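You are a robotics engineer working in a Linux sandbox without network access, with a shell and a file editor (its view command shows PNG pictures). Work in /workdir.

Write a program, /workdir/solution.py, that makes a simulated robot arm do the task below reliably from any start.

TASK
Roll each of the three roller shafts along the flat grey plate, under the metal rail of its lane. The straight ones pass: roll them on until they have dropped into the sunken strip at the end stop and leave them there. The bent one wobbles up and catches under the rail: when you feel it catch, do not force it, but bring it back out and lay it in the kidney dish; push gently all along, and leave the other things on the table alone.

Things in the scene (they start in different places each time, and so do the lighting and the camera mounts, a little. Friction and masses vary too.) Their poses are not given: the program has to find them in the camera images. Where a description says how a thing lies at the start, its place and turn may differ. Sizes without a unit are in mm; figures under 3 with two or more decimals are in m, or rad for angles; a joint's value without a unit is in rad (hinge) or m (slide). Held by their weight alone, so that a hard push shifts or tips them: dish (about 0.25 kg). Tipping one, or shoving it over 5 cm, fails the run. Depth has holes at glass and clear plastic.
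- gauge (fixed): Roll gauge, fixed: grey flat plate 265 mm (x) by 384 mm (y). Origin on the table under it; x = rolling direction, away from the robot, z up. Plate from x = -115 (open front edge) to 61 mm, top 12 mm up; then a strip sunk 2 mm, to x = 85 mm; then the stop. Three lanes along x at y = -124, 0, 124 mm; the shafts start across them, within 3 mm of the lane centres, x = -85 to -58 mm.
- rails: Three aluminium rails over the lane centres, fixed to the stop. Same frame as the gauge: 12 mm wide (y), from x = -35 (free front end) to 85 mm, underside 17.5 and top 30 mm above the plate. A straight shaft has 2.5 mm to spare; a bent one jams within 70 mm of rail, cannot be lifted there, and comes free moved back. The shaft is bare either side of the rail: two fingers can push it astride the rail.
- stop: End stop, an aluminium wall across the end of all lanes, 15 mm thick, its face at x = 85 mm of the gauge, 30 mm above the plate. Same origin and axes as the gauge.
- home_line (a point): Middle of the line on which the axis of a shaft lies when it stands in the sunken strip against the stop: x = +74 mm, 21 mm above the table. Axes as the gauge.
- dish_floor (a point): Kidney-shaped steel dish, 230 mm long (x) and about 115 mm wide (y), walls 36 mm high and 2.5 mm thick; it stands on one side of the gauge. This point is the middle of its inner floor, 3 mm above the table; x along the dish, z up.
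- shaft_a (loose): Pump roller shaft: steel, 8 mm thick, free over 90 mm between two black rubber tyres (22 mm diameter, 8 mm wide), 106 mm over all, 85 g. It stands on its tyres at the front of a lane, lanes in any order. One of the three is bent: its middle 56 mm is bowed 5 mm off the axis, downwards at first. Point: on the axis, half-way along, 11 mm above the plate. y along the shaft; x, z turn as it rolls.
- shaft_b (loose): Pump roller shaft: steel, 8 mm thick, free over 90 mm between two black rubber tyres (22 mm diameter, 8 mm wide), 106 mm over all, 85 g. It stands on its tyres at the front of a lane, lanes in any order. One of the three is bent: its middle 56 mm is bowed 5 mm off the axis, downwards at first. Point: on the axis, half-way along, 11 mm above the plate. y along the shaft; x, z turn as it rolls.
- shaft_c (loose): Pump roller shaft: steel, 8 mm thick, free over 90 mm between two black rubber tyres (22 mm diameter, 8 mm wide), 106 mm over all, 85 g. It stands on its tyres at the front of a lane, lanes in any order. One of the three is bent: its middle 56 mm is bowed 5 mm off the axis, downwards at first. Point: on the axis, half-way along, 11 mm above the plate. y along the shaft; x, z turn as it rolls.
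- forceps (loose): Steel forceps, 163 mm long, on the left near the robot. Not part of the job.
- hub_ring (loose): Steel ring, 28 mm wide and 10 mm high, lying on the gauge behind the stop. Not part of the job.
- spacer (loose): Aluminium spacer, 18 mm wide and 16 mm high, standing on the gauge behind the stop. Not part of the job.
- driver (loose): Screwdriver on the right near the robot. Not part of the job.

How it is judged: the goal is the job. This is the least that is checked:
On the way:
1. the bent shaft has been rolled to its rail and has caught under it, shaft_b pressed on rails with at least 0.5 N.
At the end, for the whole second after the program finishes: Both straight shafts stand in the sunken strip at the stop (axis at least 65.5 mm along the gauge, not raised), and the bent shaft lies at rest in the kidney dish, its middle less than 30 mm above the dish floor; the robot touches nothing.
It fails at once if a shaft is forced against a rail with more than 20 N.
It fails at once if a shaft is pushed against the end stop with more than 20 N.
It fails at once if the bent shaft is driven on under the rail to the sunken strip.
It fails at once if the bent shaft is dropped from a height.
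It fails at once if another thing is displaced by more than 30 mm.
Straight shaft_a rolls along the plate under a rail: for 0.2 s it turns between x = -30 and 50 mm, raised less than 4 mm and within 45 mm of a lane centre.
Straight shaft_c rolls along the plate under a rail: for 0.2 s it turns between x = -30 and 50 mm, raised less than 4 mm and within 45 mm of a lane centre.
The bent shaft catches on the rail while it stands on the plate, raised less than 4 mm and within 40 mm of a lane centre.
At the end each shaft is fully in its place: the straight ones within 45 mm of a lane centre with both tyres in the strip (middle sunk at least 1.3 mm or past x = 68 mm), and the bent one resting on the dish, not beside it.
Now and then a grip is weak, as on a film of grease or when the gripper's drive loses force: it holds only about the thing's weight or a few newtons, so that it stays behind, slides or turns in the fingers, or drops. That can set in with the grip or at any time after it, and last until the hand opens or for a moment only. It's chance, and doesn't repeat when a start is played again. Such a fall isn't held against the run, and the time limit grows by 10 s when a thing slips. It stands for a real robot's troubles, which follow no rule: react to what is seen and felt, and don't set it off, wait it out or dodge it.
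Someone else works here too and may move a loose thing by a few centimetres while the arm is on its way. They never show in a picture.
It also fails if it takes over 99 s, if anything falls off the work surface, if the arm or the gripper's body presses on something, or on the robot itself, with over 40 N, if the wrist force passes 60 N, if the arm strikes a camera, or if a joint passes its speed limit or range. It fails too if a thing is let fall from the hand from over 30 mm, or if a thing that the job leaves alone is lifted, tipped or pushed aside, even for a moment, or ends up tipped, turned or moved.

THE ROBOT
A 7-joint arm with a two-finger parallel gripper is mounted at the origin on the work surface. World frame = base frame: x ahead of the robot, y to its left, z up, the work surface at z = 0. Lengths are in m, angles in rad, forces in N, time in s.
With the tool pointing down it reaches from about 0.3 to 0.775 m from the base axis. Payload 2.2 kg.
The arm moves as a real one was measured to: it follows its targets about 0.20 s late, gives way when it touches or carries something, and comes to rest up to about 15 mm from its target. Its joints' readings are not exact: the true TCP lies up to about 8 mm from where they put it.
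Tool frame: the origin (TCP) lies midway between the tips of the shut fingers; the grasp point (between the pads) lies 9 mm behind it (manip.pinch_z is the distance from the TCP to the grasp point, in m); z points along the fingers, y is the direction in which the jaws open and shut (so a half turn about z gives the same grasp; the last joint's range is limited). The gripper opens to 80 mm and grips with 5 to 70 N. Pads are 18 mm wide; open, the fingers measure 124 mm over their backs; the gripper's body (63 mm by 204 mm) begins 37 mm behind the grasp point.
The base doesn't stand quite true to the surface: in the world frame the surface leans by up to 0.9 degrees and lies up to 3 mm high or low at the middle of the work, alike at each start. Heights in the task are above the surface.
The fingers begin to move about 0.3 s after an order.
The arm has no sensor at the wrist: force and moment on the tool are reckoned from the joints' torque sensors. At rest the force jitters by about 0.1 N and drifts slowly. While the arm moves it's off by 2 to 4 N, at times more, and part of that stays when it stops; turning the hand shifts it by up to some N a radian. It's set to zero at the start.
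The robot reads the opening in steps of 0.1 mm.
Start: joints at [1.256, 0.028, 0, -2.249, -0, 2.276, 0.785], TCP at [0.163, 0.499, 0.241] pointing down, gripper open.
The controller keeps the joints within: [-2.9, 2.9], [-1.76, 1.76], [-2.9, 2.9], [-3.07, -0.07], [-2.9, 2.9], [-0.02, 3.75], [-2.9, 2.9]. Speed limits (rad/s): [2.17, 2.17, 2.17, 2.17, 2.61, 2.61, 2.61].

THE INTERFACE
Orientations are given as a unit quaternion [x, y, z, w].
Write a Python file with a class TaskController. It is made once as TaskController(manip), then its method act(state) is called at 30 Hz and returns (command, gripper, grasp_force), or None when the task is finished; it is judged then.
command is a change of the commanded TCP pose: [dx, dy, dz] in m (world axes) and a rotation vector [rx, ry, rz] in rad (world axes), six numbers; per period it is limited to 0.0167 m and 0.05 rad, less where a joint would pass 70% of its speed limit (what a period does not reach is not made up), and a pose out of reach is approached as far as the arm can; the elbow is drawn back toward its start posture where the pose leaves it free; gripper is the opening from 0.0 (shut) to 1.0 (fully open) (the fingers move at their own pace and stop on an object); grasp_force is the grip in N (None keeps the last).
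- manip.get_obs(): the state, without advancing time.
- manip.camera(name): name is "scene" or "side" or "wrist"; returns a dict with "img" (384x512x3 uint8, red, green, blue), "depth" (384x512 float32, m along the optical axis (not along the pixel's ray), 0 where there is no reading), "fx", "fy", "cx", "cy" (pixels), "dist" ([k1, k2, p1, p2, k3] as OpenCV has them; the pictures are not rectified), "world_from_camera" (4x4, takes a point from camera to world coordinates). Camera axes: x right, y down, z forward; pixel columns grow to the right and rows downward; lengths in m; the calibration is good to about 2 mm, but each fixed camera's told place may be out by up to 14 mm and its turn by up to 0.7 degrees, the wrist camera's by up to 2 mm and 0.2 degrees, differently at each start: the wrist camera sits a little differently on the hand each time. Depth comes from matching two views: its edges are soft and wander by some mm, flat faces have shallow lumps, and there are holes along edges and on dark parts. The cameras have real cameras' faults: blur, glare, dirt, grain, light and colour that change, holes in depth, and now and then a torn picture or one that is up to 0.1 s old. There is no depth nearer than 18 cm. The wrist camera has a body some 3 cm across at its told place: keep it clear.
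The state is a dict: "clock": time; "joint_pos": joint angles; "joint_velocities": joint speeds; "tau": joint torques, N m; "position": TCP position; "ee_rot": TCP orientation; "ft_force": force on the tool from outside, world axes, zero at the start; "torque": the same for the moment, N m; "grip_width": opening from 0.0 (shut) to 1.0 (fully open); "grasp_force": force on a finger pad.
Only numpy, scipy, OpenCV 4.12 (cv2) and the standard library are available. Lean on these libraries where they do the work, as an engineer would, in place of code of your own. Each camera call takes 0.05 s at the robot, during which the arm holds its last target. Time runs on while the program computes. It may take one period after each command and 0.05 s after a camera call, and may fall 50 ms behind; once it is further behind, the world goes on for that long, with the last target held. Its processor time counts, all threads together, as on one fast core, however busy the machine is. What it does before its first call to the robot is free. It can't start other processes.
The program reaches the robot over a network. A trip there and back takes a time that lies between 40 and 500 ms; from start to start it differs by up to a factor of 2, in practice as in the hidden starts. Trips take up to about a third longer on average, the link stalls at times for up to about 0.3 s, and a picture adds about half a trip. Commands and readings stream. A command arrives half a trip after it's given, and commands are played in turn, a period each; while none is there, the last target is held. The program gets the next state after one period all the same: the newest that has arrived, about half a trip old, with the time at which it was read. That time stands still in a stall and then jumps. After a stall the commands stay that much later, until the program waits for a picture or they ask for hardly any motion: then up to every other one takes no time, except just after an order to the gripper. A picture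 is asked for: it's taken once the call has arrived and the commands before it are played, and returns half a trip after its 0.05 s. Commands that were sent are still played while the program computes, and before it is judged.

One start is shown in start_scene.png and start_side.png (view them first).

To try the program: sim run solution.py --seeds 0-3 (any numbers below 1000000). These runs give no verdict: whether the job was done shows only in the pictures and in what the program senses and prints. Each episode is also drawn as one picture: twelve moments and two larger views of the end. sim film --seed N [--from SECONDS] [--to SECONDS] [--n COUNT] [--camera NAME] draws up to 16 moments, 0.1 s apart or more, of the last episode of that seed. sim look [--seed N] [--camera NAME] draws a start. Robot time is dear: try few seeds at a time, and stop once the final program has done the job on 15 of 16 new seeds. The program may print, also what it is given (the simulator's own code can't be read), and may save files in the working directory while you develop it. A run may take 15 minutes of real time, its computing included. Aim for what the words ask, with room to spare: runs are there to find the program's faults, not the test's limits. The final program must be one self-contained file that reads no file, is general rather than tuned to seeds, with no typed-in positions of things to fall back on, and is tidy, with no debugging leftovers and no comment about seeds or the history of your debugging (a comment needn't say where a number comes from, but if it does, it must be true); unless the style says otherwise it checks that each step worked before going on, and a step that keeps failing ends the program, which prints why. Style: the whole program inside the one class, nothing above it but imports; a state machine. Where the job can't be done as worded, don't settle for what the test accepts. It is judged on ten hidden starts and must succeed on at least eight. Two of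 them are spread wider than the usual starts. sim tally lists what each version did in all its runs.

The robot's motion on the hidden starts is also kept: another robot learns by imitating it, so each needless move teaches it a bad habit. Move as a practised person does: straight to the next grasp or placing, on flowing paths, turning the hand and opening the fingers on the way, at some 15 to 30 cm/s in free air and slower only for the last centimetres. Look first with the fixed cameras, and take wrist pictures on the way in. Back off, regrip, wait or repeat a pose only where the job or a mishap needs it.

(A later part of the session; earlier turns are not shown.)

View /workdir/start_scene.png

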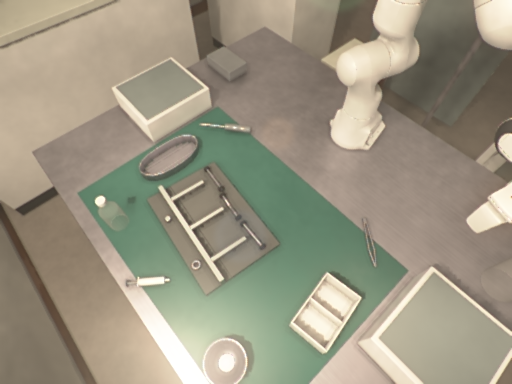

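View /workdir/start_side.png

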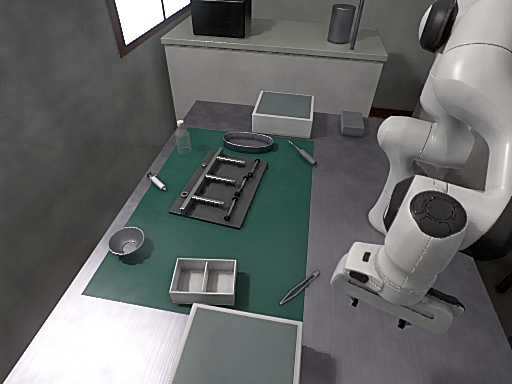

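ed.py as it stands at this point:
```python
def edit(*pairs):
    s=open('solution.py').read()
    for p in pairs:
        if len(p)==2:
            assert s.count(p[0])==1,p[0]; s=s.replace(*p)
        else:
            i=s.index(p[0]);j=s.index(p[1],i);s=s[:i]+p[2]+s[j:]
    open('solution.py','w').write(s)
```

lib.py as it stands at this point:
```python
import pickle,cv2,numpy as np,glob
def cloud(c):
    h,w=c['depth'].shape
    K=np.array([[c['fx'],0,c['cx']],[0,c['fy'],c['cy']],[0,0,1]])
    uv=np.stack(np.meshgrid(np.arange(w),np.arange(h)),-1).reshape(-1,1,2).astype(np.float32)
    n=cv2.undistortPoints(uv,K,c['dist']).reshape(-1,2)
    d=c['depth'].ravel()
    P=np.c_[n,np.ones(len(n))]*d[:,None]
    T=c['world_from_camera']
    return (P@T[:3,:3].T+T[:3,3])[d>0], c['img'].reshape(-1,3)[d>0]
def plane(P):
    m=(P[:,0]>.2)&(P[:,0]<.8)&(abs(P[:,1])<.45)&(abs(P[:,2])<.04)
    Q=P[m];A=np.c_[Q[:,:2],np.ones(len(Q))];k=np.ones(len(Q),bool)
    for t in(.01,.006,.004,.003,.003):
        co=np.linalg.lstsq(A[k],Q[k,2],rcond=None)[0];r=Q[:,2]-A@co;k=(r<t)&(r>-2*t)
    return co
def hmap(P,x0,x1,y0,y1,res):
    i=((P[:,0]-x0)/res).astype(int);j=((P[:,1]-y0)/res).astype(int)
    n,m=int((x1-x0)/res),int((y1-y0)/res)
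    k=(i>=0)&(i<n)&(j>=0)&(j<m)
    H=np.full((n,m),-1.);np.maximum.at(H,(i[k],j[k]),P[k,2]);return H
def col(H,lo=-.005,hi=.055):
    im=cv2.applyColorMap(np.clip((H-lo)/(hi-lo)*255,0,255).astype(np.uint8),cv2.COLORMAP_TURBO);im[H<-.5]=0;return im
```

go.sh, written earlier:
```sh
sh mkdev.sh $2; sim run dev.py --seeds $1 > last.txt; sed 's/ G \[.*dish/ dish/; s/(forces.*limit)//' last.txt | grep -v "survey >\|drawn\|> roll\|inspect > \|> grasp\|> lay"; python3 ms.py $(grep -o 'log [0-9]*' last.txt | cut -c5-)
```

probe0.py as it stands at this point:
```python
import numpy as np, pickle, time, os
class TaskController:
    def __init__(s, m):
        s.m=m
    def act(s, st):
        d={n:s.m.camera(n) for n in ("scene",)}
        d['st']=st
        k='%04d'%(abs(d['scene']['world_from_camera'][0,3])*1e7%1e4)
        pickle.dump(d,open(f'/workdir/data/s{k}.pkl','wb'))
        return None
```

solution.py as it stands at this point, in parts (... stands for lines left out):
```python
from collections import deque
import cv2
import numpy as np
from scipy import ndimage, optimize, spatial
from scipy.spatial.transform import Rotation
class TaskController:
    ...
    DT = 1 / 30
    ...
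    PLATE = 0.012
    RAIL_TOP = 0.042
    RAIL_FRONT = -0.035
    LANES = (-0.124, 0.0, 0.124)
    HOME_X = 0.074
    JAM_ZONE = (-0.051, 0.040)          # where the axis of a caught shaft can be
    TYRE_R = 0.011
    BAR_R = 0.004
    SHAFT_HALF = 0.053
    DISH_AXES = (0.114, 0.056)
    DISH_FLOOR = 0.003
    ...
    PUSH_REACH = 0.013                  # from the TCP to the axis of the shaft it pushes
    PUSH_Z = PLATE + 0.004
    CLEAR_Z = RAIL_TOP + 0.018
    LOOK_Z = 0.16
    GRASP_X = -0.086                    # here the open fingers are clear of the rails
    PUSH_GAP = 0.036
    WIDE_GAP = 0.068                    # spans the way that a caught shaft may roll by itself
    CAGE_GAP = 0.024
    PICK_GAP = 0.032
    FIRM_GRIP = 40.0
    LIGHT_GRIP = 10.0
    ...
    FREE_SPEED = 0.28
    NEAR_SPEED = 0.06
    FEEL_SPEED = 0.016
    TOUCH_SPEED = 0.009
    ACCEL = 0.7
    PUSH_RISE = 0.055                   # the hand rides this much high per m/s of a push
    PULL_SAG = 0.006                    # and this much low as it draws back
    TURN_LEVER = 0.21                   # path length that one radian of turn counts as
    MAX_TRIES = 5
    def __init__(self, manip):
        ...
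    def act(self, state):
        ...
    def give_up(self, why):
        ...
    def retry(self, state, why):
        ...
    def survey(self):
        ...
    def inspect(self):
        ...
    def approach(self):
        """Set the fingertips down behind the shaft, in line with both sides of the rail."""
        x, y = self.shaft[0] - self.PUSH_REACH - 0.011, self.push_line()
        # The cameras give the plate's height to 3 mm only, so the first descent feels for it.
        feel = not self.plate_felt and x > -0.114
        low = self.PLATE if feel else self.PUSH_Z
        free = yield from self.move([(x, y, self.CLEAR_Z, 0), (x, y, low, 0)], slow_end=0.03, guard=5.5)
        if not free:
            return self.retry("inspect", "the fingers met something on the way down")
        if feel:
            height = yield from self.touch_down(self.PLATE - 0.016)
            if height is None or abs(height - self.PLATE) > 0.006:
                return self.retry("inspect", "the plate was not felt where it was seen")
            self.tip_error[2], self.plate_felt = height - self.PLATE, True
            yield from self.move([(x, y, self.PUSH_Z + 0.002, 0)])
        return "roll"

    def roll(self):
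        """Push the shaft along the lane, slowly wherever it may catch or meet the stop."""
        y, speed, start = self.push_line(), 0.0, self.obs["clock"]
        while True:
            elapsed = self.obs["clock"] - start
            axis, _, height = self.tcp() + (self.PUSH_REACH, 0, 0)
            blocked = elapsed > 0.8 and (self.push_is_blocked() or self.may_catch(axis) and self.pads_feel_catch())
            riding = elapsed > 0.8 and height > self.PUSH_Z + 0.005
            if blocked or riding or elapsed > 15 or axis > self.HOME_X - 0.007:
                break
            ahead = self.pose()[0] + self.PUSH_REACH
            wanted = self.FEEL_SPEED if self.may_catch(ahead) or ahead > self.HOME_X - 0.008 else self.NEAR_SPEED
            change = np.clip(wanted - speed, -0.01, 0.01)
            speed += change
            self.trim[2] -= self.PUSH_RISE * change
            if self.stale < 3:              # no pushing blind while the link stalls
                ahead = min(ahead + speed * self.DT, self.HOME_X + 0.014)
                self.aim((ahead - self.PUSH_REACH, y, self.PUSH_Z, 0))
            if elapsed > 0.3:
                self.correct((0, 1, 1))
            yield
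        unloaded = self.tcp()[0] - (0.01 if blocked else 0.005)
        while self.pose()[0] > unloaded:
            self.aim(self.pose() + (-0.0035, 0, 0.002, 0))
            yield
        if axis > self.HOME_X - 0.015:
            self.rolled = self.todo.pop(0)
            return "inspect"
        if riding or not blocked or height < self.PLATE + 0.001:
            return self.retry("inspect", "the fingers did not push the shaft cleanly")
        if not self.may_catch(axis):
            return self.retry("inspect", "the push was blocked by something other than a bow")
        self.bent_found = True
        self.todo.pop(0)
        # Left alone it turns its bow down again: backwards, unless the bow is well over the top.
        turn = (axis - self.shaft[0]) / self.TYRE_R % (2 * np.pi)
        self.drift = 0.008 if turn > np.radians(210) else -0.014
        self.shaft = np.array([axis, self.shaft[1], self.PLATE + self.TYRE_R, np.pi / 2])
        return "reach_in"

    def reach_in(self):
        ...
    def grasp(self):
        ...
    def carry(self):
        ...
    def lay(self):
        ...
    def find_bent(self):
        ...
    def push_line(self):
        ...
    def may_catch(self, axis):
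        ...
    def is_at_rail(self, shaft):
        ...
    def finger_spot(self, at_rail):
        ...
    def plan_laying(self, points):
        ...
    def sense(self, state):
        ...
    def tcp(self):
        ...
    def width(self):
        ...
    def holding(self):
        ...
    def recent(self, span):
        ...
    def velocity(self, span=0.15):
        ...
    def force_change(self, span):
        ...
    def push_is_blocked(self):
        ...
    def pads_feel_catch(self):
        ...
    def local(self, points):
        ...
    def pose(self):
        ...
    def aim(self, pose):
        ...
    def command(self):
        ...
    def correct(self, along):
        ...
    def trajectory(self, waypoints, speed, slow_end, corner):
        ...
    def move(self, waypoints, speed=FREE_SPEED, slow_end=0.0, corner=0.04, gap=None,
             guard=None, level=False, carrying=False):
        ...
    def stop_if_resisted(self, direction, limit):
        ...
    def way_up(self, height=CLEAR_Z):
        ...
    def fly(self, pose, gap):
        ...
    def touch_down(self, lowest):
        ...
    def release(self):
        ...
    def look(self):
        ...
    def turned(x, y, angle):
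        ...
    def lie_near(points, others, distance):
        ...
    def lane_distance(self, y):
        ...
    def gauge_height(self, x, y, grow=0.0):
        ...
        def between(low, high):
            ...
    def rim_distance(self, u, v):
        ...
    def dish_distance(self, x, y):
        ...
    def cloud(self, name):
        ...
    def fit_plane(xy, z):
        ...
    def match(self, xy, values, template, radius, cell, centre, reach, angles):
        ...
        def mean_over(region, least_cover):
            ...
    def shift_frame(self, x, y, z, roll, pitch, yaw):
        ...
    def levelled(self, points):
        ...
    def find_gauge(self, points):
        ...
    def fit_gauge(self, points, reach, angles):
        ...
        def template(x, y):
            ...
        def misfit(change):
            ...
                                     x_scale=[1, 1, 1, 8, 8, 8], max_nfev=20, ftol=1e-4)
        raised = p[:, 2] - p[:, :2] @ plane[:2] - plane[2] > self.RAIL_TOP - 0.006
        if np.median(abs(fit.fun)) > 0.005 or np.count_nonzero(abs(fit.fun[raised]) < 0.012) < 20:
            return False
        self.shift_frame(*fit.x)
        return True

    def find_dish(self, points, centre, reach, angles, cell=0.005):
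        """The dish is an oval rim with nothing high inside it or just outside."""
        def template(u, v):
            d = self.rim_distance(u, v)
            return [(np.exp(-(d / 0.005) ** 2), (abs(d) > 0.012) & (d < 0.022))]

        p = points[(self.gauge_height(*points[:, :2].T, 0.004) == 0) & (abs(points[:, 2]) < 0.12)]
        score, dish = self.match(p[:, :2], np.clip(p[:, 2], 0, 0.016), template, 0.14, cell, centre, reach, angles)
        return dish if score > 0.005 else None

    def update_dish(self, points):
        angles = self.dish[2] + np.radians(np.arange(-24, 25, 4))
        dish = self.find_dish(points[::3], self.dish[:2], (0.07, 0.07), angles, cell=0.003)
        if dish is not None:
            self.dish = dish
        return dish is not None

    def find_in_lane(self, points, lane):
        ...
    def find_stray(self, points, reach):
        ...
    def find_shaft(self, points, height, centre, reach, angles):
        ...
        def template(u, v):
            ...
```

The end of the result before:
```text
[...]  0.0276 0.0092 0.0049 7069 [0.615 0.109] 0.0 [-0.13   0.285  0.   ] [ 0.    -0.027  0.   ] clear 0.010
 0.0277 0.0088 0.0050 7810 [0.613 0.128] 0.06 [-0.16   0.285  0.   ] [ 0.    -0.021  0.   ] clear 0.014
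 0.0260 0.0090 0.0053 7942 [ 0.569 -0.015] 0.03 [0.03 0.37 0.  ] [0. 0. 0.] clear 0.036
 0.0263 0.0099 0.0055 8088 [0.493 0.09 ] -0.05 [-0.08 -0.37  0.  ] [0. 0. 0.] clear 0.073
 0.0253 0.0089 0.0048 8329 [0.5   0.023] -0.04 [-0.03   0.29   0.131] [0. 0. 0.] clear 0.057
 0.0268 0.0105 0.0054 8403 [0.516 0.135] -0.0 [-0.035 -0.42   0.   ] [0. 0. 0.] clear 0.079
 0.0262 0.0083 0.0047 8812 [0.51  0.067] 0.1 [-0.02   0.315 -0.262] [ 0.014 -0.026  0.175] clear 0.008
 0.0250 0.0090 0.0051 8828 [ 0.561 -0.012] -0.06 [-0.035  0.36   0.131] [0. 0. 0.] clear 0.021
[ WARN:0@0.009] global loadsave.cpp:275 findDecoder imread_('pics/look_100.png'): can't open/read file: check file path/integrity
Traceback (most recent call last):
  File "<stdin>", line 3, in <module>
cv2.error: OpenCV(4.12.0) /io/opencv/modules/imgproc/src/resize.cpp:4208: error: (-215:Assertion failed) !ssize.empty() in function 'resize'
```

```bash
cd /workdir; python3 - <<'E'
from ed import edit
edit(("angles, cell=0.005)","angles, cell=0.005, least=0.0062)"),("cell=0.003)","cell=0.003, least=0.004)"),("score > 0.005 else","score > least else"))
from lib import *
import os
fs=sorted(glob.glob('pics/look_*'),key=os.path.getmtime)[-30:]
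f=lambda im:(lambda g:(g-g.mean())/g.std())(cv2.GaussianBlur((im[...,1].astype(np.float32)-im[...,0]/2-im[...,2]/2>12).astype(np.float32),(0,0),3))
L={100+i:f(cv2.resize(cv2.imread(p),(512,384))) for i,p in enumerate(fs)}
for k in '0568 2703 3225 6226 7069 8812'.split():
    g=f(pickle.load(open(f'data/s{k}.pkl','rb'))['scene']['img']);print(k,max((round(float((g*L[s]).mean()),2),s) for s in L))
E
```

```text
0568 (1.0, 127)
2703 (1.0, 115)
3225 (1.0, 108)
6226 (1.0, 111)
7069 (1.0, 110)
8812 (1.0, 103)
```

```bash
cd /workdir; sed -i 's/\\|> lay//' go.sh; sed -i "s/;s.sc=\[\]$/;s.sc=[]\n        if s.running is not o and s.state=='lay': print('  plan',s.laying[0]*[1e3,1e3,1e3,57.3],round(s.laying[1]*1e3))/" wrap.py; python3 - <<'E'
s=open('/workdir/wrap.py').read().split('\n')
i=[k for k,l in enumerate(s) if "'  plan'" in l]
if len(i)>1: del s[i[0]]
open('/workdir/wrap.py','w').write('\n'.join(s))
E
sh go.sh 108,110,111,115
```

```text
seed 108: ran (45.72 s, 0.79 s of it while the program computed)
  peaks : {'wrist_N': 9.6, 'joint_speed': 0.5}; upsets: ['dish was moved 27 mm at 26.4 s']
  printed:
    13.4 roll > inspect tcp [  58.4 -125.1   16.4]
    19.2 roll > reach_in tcp [-49.1   1.2  16. ]
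    24.6 grasp > carry tcp [-78.6   1.8  14. ]
    27.5 carry > lay tcp [-158.8 -401.8  168.8] dish [-171. -453.    4.] [0.006]
      plan [-171. -453.    6.   64.] 0
    32.0 lay > find_bent tcp [-168.7 -451.1    2.9]
    33.9 find_bent > inspect tcp [-161.8 -456.1  160.1] dish [-168. -456.    0.] [0.007, 1.146, '[-163.3 -456.8   14.    63.9]']
    42.6 roll > inspect tcp [ 57.5 123.5  16.7]
    Done: two shafts are in the strip and the bent one is in the dish.
    log 3225 tiperr 2.2781778681924147
seed 110: ran (47.97 s, 0.88 s of it while the program computed)
  peaks : {'wrist_N': 7.55, 'joint_speed': 0.48}
  printed:
    13.8 roll > inspect tcp [ 58.8 125.2  16.3]
    25.0 roll > inspect tcp [58.   0.9 16.4]
    31.4 roll > reach_in tcp [ -54.3 -124.4   16. ]
    37.2 grasp > carry tcp [ -78.9 -124.6   13.8]
    40.2 carry > lay tcp [-137.3  254.8  162.3] dish [-121.  288.    8.] [0.008]
      plan [-137.8  264.1    6.    -2. ] 9
    44.0 lay > find_bent tcp [-136.9  265.4    4.1]
    Done: two shafts are in the strip and the bent one is in the dish.
    46.0 find_bent > done tcp [-130.4  266.4  158.8] dish [-124.  288.    8.] [0.007, 1.334, '[-131.7  265.4   14.    -2.6]']
    log 7069 tiperr -0.06448923075560303
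seed 111: ran (44.7 s, 0.83 s of it while the program computed)
  peaks : {'wrist_N': 11.64, 'joint_speed': 0.48}
  printed:
    14.3 roll > inspect tcp [  58.  -125.5   16.4]
    20.2 roll > reach_in tcp [-51.1  -0.3  16.1]
    25.9 grasp > carry tcp [-79.1  -0.3  14.2]
    28.5 carry > lay tcp [-198.  -251.7  161.8] dish [-192. -274.    4.] [0.006]
      plan [-193.5 -252.7    6.     4. ] 15
    31.7 lay > find_bent tcp [-192.5 -252.5    3.4]
    33.7 find_bent > inspect tcp [-189.8 -252.9  157.8] dish [-192. -271.    0.] [0.006, 1.357, '[-189.4 -256.5   14.     4. ]']
    41.5 roll > inspect tcp [ 58.1 123.1  16.8]
    Done: two shafts are in the strip and the bent one is in the dish.
    log 6226 tiperr 1.9886336953761161
seed 115: ran (45.63 s, 0.81 s of it while the program computed)
  peaks : {'wrist_N': 10.0, 'joint_speed': 0.48}
  printed:
    14.2 roll > inspect tcp [  58.2 -124.6   16.4]
    20.2 roll > reach_in tcp [-52.3  -0.3  16.2]
    25.8 grasp > carry tcp [-79.7  -0.7  14.1]
    28.4 carry > lay tcp [-118.9 -262.6  168.1] dish [-112.  -295.    -7.5] [0.006]
      plan [-108.5 -268.6    6.    -7.5] 12
    32.2 lay > find_bent tcp [-106.1 -269.4    3.7]
    34.2 find_bent > inspect tcp [-100.1 -273.5  159. ] dish [-112.  -295.    -7.5] [0.006, 1.264, '[-100.7 -274.2   14.    -7. ]']
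    42.4 roll > inspect tcp [ 58.1 123.1  16.9]
    Done: two shafts are in the strip and the bent one is in the dish.
    log 2703 tiperr 3.405130571373101
4 run
3225 approach@5.8 x-102 z14 g10.6 n13 | reach_in@19.2 x-49 z16 g2.4 n20 | reach_in@22.5 x-58 z14 g0.5 n6 | find_bent@33.0 x-169 z3 g0.8 n10
7069 roll@6.3 x-104 z12 g3.1 n15 | inspect@14.0 x62 z16 g0.6 n2 | inspect@25.1 x58 z16 g1.3 n8 | reach_in@31.6 x-54 z16 g3.7 n30 | reach_in@35.3 x-70 z13 g0.6 n1 | grasp@37.0 x-78 z14 g0.4 n1 | find_bent@44.8 x-136 z4 g0.5 n1
6226 roll@6.9 x-108 z12 g4.4 n13 | roll@18.6 x-90 z16 g0.6 n1 | reach_in@20.4 x-51 z16 g3.0 n24 | reach_in@23.9 x-65 z13 g0.9 n1
2703 roll@7.0 x-100 z12 g4.2 n15 | inspect@14.4 x60 z16 g1.0 n5 | roll@18.6 x-92 z16 g0.5 n1 | reach_in@20.3 x-52 z16 g2.9 n24 | reach_in@23.7 x-69 z13 g0.9 n1 | roll@39.6 x-99 z17 g0.8 n1 | inspect@42.5 x60 z17 g0.4 n2
```

```bash
cd /workdir; python3 - <<'E'
from ed import edit
edit(("to 3 mm only","to a few mm only"),("low = self.PLATE if feel","low = self.PLATE + 0.0015 if feel"),("abs(height - self.PLATE) > 0.006","abs(height - self.PLATE) > 0.007"),
("        self.bent_found = True\n","        print(f\"The bent shaft caught at x = {1000 * axis:.0f} mm, in the lane at y = {1000 * self.todo[0]:.0f} mm.\")\n        self.bent_found = True\n"))
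E
sed -i 's/^FR=.*/FR={945:0,6380:0,9672:.3}/' drop.py; sh go.sh 0,6,9 drop.py; sed -n 1,400p solution.py
```

```text
seed 0: ran (46.47 s, 0.83 s of it while the program computed)
  peaks : {'wrist_N': 9.12, 'joint_speed': 0.53}
  printed:
    The bent shaft caught at x = -33 mm, in the lane at y = 124 mm.
    8.8 roll > reach_in tcp [-46.  125.   15.9]
    14.2 grasp > carry tcp [-78.  125.4  14.6]
    DROP 0
    Trying again: the shaft slipped from the fingers.
    14.9 carry > find_bent tcp [-76.9 126.5  26.7]
    Trying again: the bent shaft is not in the dish.
    16.5 find_bent > reach_in tcp [-75.  127.6 154.8] dish [-160.  330.    0.] [1.271, '[-56.3 126.4  23.   92.7]']
    21.1 grasp > carry tcp [-78.8 125.5  14.4]
    23.6 carry > lay tcp [-159.5  330.1  158.3] dish [-145.  330.    4.] [0.007]
      plan [-145.  330.    6.    4.] 980
    26.9 lay > find_bent tcp [-143.6  332.1    6.7]
    29.1 find_bent > inspect tcp [-146.   330.6  152. ] dish [-136.  336.    0.] [0.006, 1.326, '[-137.3  307.8   14.     3.9]']
    36.8 roll > inspect tcp [58.3  1.7 16.8]
    43.3 roll > inspect tcp [  58.3 -126.3   16.7]
    Done: two shafts are in the strip and the bent one is in the dish.
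    log 6380 tiperr 0.6652538860899941
seed 6: ran (50.13 s, 0.9 s of it while the program computed)
  peaks : {'wrist_N': 11.64, 'joint_speed': 0.45}
  printed:
    The bent shaft caught at x = 9 mm, in the lane at y = -124 mm.
    12.6 roll > reach_in tcp [  -2.5 -121.6   15.9]
    20.0 grasp > carry tcp [ -85.5 -118.    16.5]
    DROP 0
    Trying again: the shaft slipped from the fingers.
    20.8 carry > find_bent tcp [ -82.4 -119.7   23.7]
    Trying again: the bent shaft is not in the dish.
    22.7 find_bent > reach_in tcp [ -74.1 -123.9  155.7] dish [  40. -310.    0.] [1.317, '[ -82.2 -117.    23.    90.5]']
    26.0 grasp > carry tcp [ -81.2 -114.5   14.2]
    28.4 carry > lay tcp [  29.6 -303.5  170.7] dish [  43. -310.    8.] [0.007]
      plan [  43. -310.    6.    8.] 32
    31.1 lay > find_bent tcp [  43.3 -310.4    6.2]
    33.0 find_bent > inspect tcp [  48.  -309.5  159.6] dish [  46. -307.    0.] [0.007, 1.256, '[  46.4 -315.4   14.     7.4]']
    40.2 roll > inspect tcp [59.3 -1.5 16.9]
    46.9 roll > inspect tcp [ 57.7 124.4  17. ]
    Done: two shafts are in the strip and the bent one is in the dish.
    log 0945 tiperr -0.46195097416449826
seed 9: ran (54.73 s, 0.97 s of it while the program computed)
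  peaks : {'wrist_N': 10.08, 'joint_speed': 0.49}; upsets: ['dish was moved 22 mm at 10.6 s']
  printed:
    13.4 roll > inspect tcp [ 58.8 125.1  16.5]
    The bent shaft caught at x = -44 mm, in the lane at y = 0 mm.
    19.3 roll > reach_in tcp [-56.2  -0.3  16.4]
    Trying again: the fingers met something beside the bent shaft.
    22.0 reach_in > find_bent tcp [-64.5 -24.   27. ]
    Trying again: the bent shaft is not in the dish.
    23.4 find_bent > reach_in tcp [-42.2  -1.8 156.5] dish [ 80.  315.   -7.5] [1.364, '[-11.1  -2.   23.2  87.7]']
    29.5 grasp > carry tcp [-81.   -3.6  15.6]
    DROP 0.3
    Trying again: the shaft slipped from the fingers.
    31.2 carry > find_bent tcp [-22.6 129.6 125.9]
    Trying again: the bent shaft is not in the dish.
    33.0 find_bent > reach_in tcp [-17.4 125.1 154.3] dish [ 80.  315.   -7.5] [1.366, '[-36.  183.   23.   29.2]']
    36.7 grasp > carry tcp [-37.  183.1  14. ]
    38.5 carry > lay tcp [ 71.7 308.9 169.5] dish [ 83.  300.   -3.5] [0.006]
      plan [ 83.  300.    6.   -3.5] 22
    41.1 lay > find_bent tcp [ 83.6 301.7  11.5]
    43.1 find_bent > inspect tcp [ 84.7 302.1 158.9] dish [ 89.  306.   -7.5] [0.006, 1.37, '[ 85.5 278.5  14.   -2.5]']
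    51.4 roll > inspect tcp [  58.2 -123.    17. ]
    Done: two shafts are in the strip and the bent one is in the dish.
    log 9672 tiperr 0.4817839671070502
3 run
6380 approach@6.4 x-87 z12 g4.1 n13 | roll@8.7 x-46 z16 g2.7 n23 | reach_in@19.2 x-74 z12 g0.4 n1
0945 approach@7.2 x-108 z12 g5.3 n12 | roll@9.2 x-52 z16 g1.1 n9 | reach_in@12.7 x-2 z16 g2.1 n28 | reach_in@16.8 x-44 z12 g0.4 n1
9672 roll@6.2 x-89 z12 g4.8 n16 | inspect@13.6 x62 z17 g0.9 n2 | roll@19.3 x-57 z16 g2.1 n18 | find_bent@22.0 x-64 z27 g7.4 n16 | reach_in@26.8 x-53 z13 g0.5 n2 | inspect@51.6 x60 z17 g0.8 n1
from collections import deque

import cv2
import numpy as np
from scipy import ndimage, optimize, spatial
from scipy.spatial.transform import Rotation


class TaskController:
    """Rolls three shafts through the roll gauge and lays the bent one in the dish.

    A state machine. Each state is a generator that yields once per control period
    and returns the name of the next state:

        survey -> inspect -> approach -> roll -> inspect ... -> done
                                          '-> reach_in -> grasp -> carry -> lay -> find_bent -> inspect
        A bent shaft that is missed or lost: find_bent -> reach_in.

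    Planning is done in the gauge's frame (z = 0 on the table). A pose is
    (x, y, z, yaw); at yaw 0 the jaws open along y. Units: m, rad, N, s.
    """

    DT = 1 / 30

    # Gauge, shaft and dish
    PLATE = 0.012
    RAIL_TOP = 0.042
    RAIL_FRONT = -0.035
    LANES = (-0.124, 0.0, 0.124)
    HOME_X = 0.074
    JAM_ZONE = (-0.051, 0.040)          # where the axis of a caught shaft can be
    TYRE_R = 0.011
    BAR_R = 0.004
    SHAFT_HALF = 0.053
    DISH_AXES = (0.114, 0.056)
    DISH_FLOOR = 0.003

    # Hand
    PUSH_REACH = 0.013                  # from the TCP to the axis of the shaft it pushes
    PUSH_Z = PLATE + 0.004
    CLEAR_Z = RAIL_TOP + 0.018
    LOOK_Z = 0.16
    GRASP_X = -0.086                    # here the open fingers are clear of the rails
    PUSH_GAP = 0.036
    WIDE_GAP = 0.068                    # spans the way that a caught shaft may roll by itself
    CAGE_GAP = 0.024
    PICK_GAP = 0.032
    FIRM_GRIP = 40.0
    LIGHT_GRIP = 10.0

    # Motion
    FREE_SPEED = 0.28
    NEAR_SPEED = 0.06
    FEEL_SPEED = 0.016
    TOUCH_SPEED = 0.009
    ACCEL = 0.7
    PUSH_RISE = 0.055                   # the hand rides this much high per m/s of a push
    PULL_SAG = 0.006                    # and this much low as it draws back
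    TURN_LEVER = 0.21                   # path length that one radian of turn counts as
    MAX_TRIES = 5

    def __init__(self, manip):
        self.manip = manip
        self.states = {"survey": self.survey, "inspect": self.inspect, "approach": self.approach,
                       "roll": self.roll, "reach_in": self.reach_in, "grasp": self.grasp,
                       "carry": self.carry, "lay": self.lay, "find_bent": self.find_bent}
        self.state = "survey"
        self.running = self.survey()
        self.failures = {}

        self.obs = None
        self.readings = deque(maxlen=90)    # rows of clock, position, wrist force, pad force
        self.stale = 0                      # periods since the last new reading
        self.target = None                  # wanted TCP pose, world frame
        self.trim = np.zeros(3)             # added to the target to cancel the arm's sag
        self.sent = None                    # commanded position and orientation
        self.tip_error = np.zeros(3)        # TCP reading less the fingertips' place, found by touch
        self.plate_felt = False
        self.gap = 0.08
        self.grip = self.FIRM_GRIP

        self.origin = np.zeros(3)           # the gauge's frame in the world
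        self.axes = np.eye(3)
        self.heading = 0.0
        self.scenery = None                 # the raised points that the fixed camera saw
        self.dish = None                    # x, y, direction
        self.todo = []                      # lanes still to be tested
        self.rolled = None                  # lane whose shaft is yet to be seen in the strip
        self.shaft = None                   # the shaft in work: x, y, z, direction
        self.bent_found = False
        self.drift = 0.0                    # how far along x the shaft may be expected to roll by itself
        self.laying = None                  # hand pose in the dish, and the room round the hand
        self.extra_room = 0.0               # kept between hand and tall things after a knock

        self.rays = {}
        x, y = np.meshgrid(*[np.arange(-300, 301) * 0.001] * 2, indexing="ij")
        self.soft_gauge = cv2.GaussianBlur(self.gauge_height(x, y), (0, 0), 2.5)

    def act(self, state):
        self.sense(state)
        while self.state in self.states:
            try:
                next(self.running)
                return self.command(), self.gap / 0.08, self.grip
            except StopIteration as end:
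                self.state = end.value
                if self.state in self.states:
                    self.running = self.states[self.state]()
        return None

    def give_up(self, why):
        print(f"Stopped: {why}.")
        return "failed"

    def retry(self, state, why):
        self.failures[why] = self.failures.get(why, 0) + 1
        if self.failures[why] >= self.MAX_TRIES:
            return self.give_up(f"{why}, {self.MAX_TRIES} times")
        print(f"Trying again: {why}.")
        return state

    # ------------------------------------------------------------------ states

    def survey(self):
        """Find the gauge and the dish with a fixed camera."""
        points = self.cloud("side" if sum(self.failures.values()) % 2 else "scene")
        if self.find_gauge(points):
            points = self.local(points)
            self.scenery = points[(points[:, 2] > 0.008) & (points[:, 2] < 0.15)]
            self.dish = self.find_dish(points, (0, 0), (0.36, 0.6), np.radians(np.arange(-90, 90, 7.5)))
        yield
        if self.dish is None:
            return self.retry("survey", "the gauge and the dish were not both seen")
        # Start beside the dish, so that the bent shaft is carried over empty lanes only.
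        self.todo = sorted(self.LANES, key=lambda y: abs(y - self.dish[1]))
        return "inspect"

    def inspect(self):
        """One wrist picture on the way: is the last shaft home, and where is the next?"""
        lanes = self.todo[:1] + ([] if self.rolled is None else [self.rolled])
        if not lanes:
            if not self.bent_found:
                return self.give_up("no shaft caught under its rail")
            print("Done: two shafts are in the strip and the bent one is in the dish.")
            return "done"
        view = (-0.04 if self.rolled is None else -0.02, np.mean(lanes), self.LOOK_Z, 0.0)
        yield from self.fly(view, self.PUSH_GAP)
        points = yield from self.look()
        if not self.fit_gauge(points, 0.04 if len(self.todo) == len(self.LANES) else 0.01, [0.0]):
            return self.retry("inspect", "the wrist camera did not see the gauge")
        points = self.local(points)
        if self.rolled is not None:
            self.shaft = self.find_in_lane(points, self.rolled)
            if self.shaft is None:
                return self.retry("inspect", "the rolled shaft was not seen")
            lane, self.rolled = self.rolled, None
            if self.shaft[0] < self.HOME_X - 0.008:
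                self.todo.insert(0, lane)
                return self.retry("approach", "a shaft stopped short of the strip")
        if not self.todo:
            return "inspect"
        self.shaft = self.find_in_lane(points, self.todo[0])
        if self.shaft is None:
            return self.retry("inspect", "the next shaft was not seen")
        return "approach"

    def approach(self):
        """Set the fingertips down behind the shaft, in line with both sides of the rail."""
        x, y = self.shaft[0] - self.PUSH_REACH - 0.011, self.push_line()
        # The cameras give the plate's height to a few mm only, so the first descent feels for it.
        feel = not self.plate_felt and x > -0.114
        low = self.PLATE + 0.0015 if feel else self.PUSH_Z
        free = yield from self.move([(x, y, self.CLEAR_Z, 0), (x, y, low, 0)], slow_end=0.03, guard=5.5)
        if not free:
            return self.retry("inspect", "the fingers met something on the way down")
        if feel:
            height = yield from self.touch_down(self.PLATE - 0.016)
            if height is None or abs(height - self.PLATE) > 0.007:
                return self.retry("inspect", "the plate was not felt where it was seen")
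            self.tip_error[2], self.plate_felt = height - self.PLATE, True
            yield from self.move([(x, y, self.PUSH_Z + 0.002, 0)])
        return "roll"

    def roll(self):
        """Push the shaft along the lane, slowly wherever it may catch or meet the stop."""
        y, speed, start = self.push_line(), 0.0, self.obs["clock"]
        while True:
            elapsed = self.obs["clock"] - start
            axis, _, height = self.tcp() + (self.PUSH_REACH, 0, 0)
            blocked = elapsed > 0.8 and (self.push_is_blocked() or self.may_catch(axis) and self.pads_feel_catch())
            riding = elapsed > 0.8 and height > self.PUSH_Z + 0.005
            if blocked or riding or elapsed > 15 or axis > self.HOME_X - 0.007:
                break
            ahead = self.pose()[0] + self.PUSH_REACH
            wanted = self.FEEL_SPEED if self.may_catch(ahead) or ahead > self.HOME_X - 0.008 else self.NEAR_SPEED
            change = np.clip(wanted - speed, -0.01, 0.01)
            speed += change
            self.trim[2] -= self.PUSH_RISE * change
            if self.stale < 3:              # no pushing blind while the link stalls
                ahead = min(ahead + speed * self.DT, self.HOME_X + 0.014)
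                self.aim((ahead - self.PUSH_REACH, y, self.PUSH_Z, 0))
            if elapsed > 0.3:
                self.correct((0, 1, 1))
            yield
        unloaded = self.tcp()[0] - (0.01 if blocked else 0.005)
        while self.pose()[0] > unloaded:
            self.aim(self.pose() + (-0.0035, 0, 0.002, 0))
            yield
        if axis > self.HOME_X - 0.015:
            self.rolled = self.todo.pop(0)
            return "inspect"
        if riding or not blocked or height < self.PLATE + 0.001:
            return self.retry("inspect", "the fingers did not push the shaft cleanly")
        if not self.may_catch(axis):
            return self.retry("inspect", "the push was blocked by something other than a bow")
        print(f"The bent shaft caught at x = {1000 * axis:.0f} mm, in the lane at y = {1000 * self.todo[0]:.0f} mm.")
        self.bent_found = True
        self.todo.pop(0)
        # Left alone it turns its bow down again: backwards, unless the bow is well over the top.
        turn = (axis - self.shaft[0]) / self.TYRE_R % (2 * np.pi)
        self.drift = 0.008 if turn > np.radians(210) else -0.014
        self.shaft = np.array([axis, self.shaft[1], self.PLATE + self.TYRE_R, np.pi / 2])
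        return "reach_in"

    def reach_in(self):
        """Lower the open fingers round the bent shaft; roll it out if it is at a rail."""
        x, y, z, yaw = self.shaft
        at_rail = self.is_at_rail(self.shaft)
        tips = z - self.TYRE_R + 0.003
        spot = self.finger_spot(at_rail) + (self.drift, 0)
        path = self.way_up() + [(*spot, max(self.CLEAR_Z, tips + 0.03), yaw), (*spot, tips, yaw)]
        gap = self.WIDE_GAP if at_rail else self.PICK_GAP
        if not (yield from self.move(path, gap=gap, slow_end=0.03, guard=5.5, corner=0.014)):
            return self.retry("find_bent", "the fingers met something beside the bent shaft")
        if at_rail:
            self.gap = self.CAGE_GAP
            self.trim[2] += self.PULL_SAG * np.clip((spot[0] - self.GRASP_X - 0.01) / 0.02, 0, 1)
            out = (self.GRASP_X, spot[1], tips, yaw)
            if not (yield from self.move([out], speed=self.NEAR_SPEED, guard=10.0, level=True)):
                return self.retry("find_bent", "the bent shaft did not come free")
            yield from self.move([(self.GRASP_X, y, tips - 0.001, yaw)], speed=1.5 * self.NEAR_SPEED, level=True)
            self.shaft[0] = self.GRASP_X
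        return "grasp"

    def grasp(self):
        """Shut the fingers on the bent shaft, once they are low enough to hold a bow that hangs down."""
        for _ in range(40):
            if self.tcp()[2] < self.shaft[2] - self.TYRE_R + 0.004:
                break
            self.aim(self.pose() - (0, 0, self.TOUCH_SPEED * self.DT / 2, 0))
            yield
        self.gap, self.grip = 0.0, self.FIRM_GRIP
        for _ in range(60):
            before = self.width()
            yield
            if not self.stale and before < 0.013 and before - self.width() < 0.0003:
                break
        if not self.holding():
            return self.retry("find_bent", "the grasp missed")
        return "carry"

    def carry(self):
        """Carry the shaft over the dish, and see where exactly it can be laid."""
        (x, y, _, yaw), _ = self.plan_laying(self.scenery)
        z = self.LOOK_Z + 0.01 + 0.04 * self.failures.get("the wrist camera did not see the dish", 0)
        yield from self.move(self.way_up(0.09) + [(x, y, z, yaw)], carrying=True)
        if not self.holding():
            return self.retry("find_bent", "the shaft slipped from the fingers")
        points = self.levelled((yield from self.look()))
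        if not self.update_dish(points):
            return self.retry("carry", "the wrist camera did not see the dish")
        # The fixed camera's coarser points count only where the wrist camera saw nothing.
        unseen = ~self.lie_near(self.scenery, points[::4], 0.012)
        self.laying = self.plan_laying(np.vstack([points, self.scenery[unseen]]))
        return "lay"

    def lay(self):
        """Lower the shaft until the dish bears it, and let go."""
        (x, y, z, yaw), room = self.laying
        free = yield from self.move([(x, y, self.LOOK_Z - 0.035, yaw), (x, y, z, yaw)],
                                    slow_end=0.035 if room > 0.014 else 0.09, guard=8.0, carrying=True)
        if not self.holding():
            return self.retry("find_bent", "the shaft slipped from the fingers")
        height = (yield from self.touch_down(z - 0.018)) if free else self.tcp()[2]
        if height is None:
            return self.retry("carry", "the dish's floor was not felt")
        if height > z + 0.018:
            self.extra_room += 0.01
            self.grip = self.LIGHT_GRIP     # lets a shaft that hangs askew level itself on the floor
            return self.retry("carry", "the shaft met something above the dish's floor")
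        return "find_bent"

    def find_bent(self):
        """Open, rise and look: the bent shaft is in the dish, or it is fetched again."""
        yield from self.release()
        misses = self.failures.get("the bent shaft was not seen", 0)
        yield from self.fly((*self.shaft[:2], self.LOOK_Z + 0.07 * misses, self.pose()[3]), self.gap)
        points = self.levelled((yield from self.look()))
        if np.linalg.norm(self.shaft[:2] - self.dish[:2]) < 0.12:
            self.update_dish(points)
        shaft = self.find_stray(points, 0.12 + 0.07 * misses)
        if shaft is None:
            return self.retry("find_bent", "the bent shaft was not seen")
        self.shaft, self.drift = shaft, 0.0
        if self.dish_distance(*shaft[:2]) < 0 and shaft[2] < self.DISH_FLOOR + 0.022:
            return "inspect"
        return self.retry("reach_in", "the bent shaft is not in the dish")

    # ---------------------------------------------------------------- planning

    def push_line(self):
        """The y that leaves the fingers equal room to the rail and to the tyres."""
        lane = self.todo[0]
        return lane + np.clip((self.shaft[1] - lane) / 2, -0.008, 0.008)

    def may_catch(self, axis):
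        return not self.bent_found and self.JAM_ZONE[0] < axis < self.JAM_ZONE[1]

    def is_at_rail(self, shaft):
        x, y, z, direction = shaft
        return (self.GRASP_X + 0.012 < x < 0.085 and abs(y) < 0.18
                and z < self.PLATE + self.TYRE_R + 0.005 and abs(np.cos(direction)) < 0.5)

    def finger_spot(self, at_rail):
        """The place on the shaft, nearest its middle, where the fingers clear rails, tyres and dish."""
        x, y, _, direction = self.shaft
        along = np.linspace(-0.034, 0.034, 69)
        dx, dy = self.turned(along[:, None], np.linspace(-0.036, 0.036, 7), direction)
        to_rail = self.lane_distance(y + dy) - 0.006
        if not at_rail:
            to_rail = np.maximum(to_rail, self.RAIL_FRONT + 0.01 - (x + dx))
        room = np.minimum(to_rail, abs(self.dish_distance(x + dx, y + dy))).min(axis=1)
        best = np.argmax(np.minimum(np.minimum(room, 0.045 - abs(along)), 0.02) - 0.05 * abs(along))
        return np.add((x, y), self.turned(along[best], 0.0, direction))

    def plan_laying(self, points):
        """The hand pose that best keeps the shaft inside the dish and the hand clear of tall things.

        Returns the pose and the room that is left round the hand.
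        """
        near = np.hypot(*(points[:, :2] - self.dish[:2]).T) < 0.2
        tall = points[near & (points[:, 2] > 0.05) & (points[:, 2] < 0.14)]
        cells, count = np.unique(np.round(tall[:, :2] / 0.005), axis=0, return_counts=True)
        tall = cells[count > 1] * 0.005
        u, v, turn = (a.reshape(-1, 1) for a in np.meshgrid(
            np.linspace(-0.04, 0.04, 5), np.linspace(-0.032, 0.032, 13), np.radians(np.arange(-60, 61, 10))))
        dx, dy = self.turned(u, v, self.dish[2])
        x, y, yaw = self.dish[0] + dx, self.dish[1] + dy, self.dish[2] + turn
        signs = np.array([(1, 1), (1, -1), (-1, 1), (-1, -1)])
        corners = np.vstack([signs * (0.056, 0.015), signs * (0.01, 0.022)])    # of tyres and fingers
        ox, oy = self.turned(*corners.T, yaw)
        inside = -self.dish_distance(x + ox, y + oy).max(axis=1)
        # The gripper's body, seen from above, as a box with round corners.
        a, b = self.turned(tall[:, 0] - x, tall[:, 1] - y, -yaw)
        room = np.hypot(np.maximum(abs(a) - 0.012, 0), np.maximum(abs(b) - 0.082, 0)).min(axis=1, initial=1) - 0.02
        cost = (0.02 * abs(u) + 0.03 * abs(v) + 0.002 * abs(turn)).ravel()
        best = np.argmax(np.minimum(np.minimum(inside, room - self.extra_room), 0.015) - cost)
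        return np.array([x[best, 0], y[best, 0], self.DISH_FLOOR + 0.003, yaw[best, 0]]), room[best]

    # ----------------------------------------------------------------- sensing

    def sense(self, state):
        if self.obs is None:
            turn = Rotation.from_quat(state["ee_rot"])
            tool_x = turn.apply([1, 0, 0])
            self.target = np.r_[state["position"], np.arctan2(tool_x[1], tool_x[0])]
            self.sent = (np.array(state["position"]), turn)
        if self.obs is None or state["clock"] > self.obs["clock"]:
            self.readings.append(np.r_[state["clock"], state["position"], state["ft_force"], state["grasp_force"]])
            self.stale = 0
        else:
            self.stale += 1
        self.obs = state

    def tcp(self):
        return self.local(self.obs["position"] - self.tip_error)

    def width(self):
        return self.obs["grip_width"] * 0.08

    def holding(self):
        return self.gap == 0 and 0.005 < self.width() < 0.013

    def recent(self, span):
        rows = np.array(self.readings)
        return rows[-max(2, np.count_nonzero(rows[:, 0] > rows[-1, 0] - span)):]

    def velocity(self, span=0.15):
        rows = self.recent(span)
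        return (rows[-1, 1:4] - rows[0, 1:4]) @ self.axes / max(rows[-1, 0] - rows[0, 0], 1e-3)

    def force_change(self, span):
        """The force now less its median of the last seconds; the reading itself drifts."""
        rows = self.recent(span)[:, 4:7]
        return (rows[-2:].mean(axis=0) - np.median(rows, axis=0)) @ self.axes

    def push_is_blocked(self):
        resistance = -self.force_change(1.5)[0]
        return resistance > 6.0 or (resistance > 2.5 and self.velocity()[0] < 0.4 * self.FEEL_SPEED)
```

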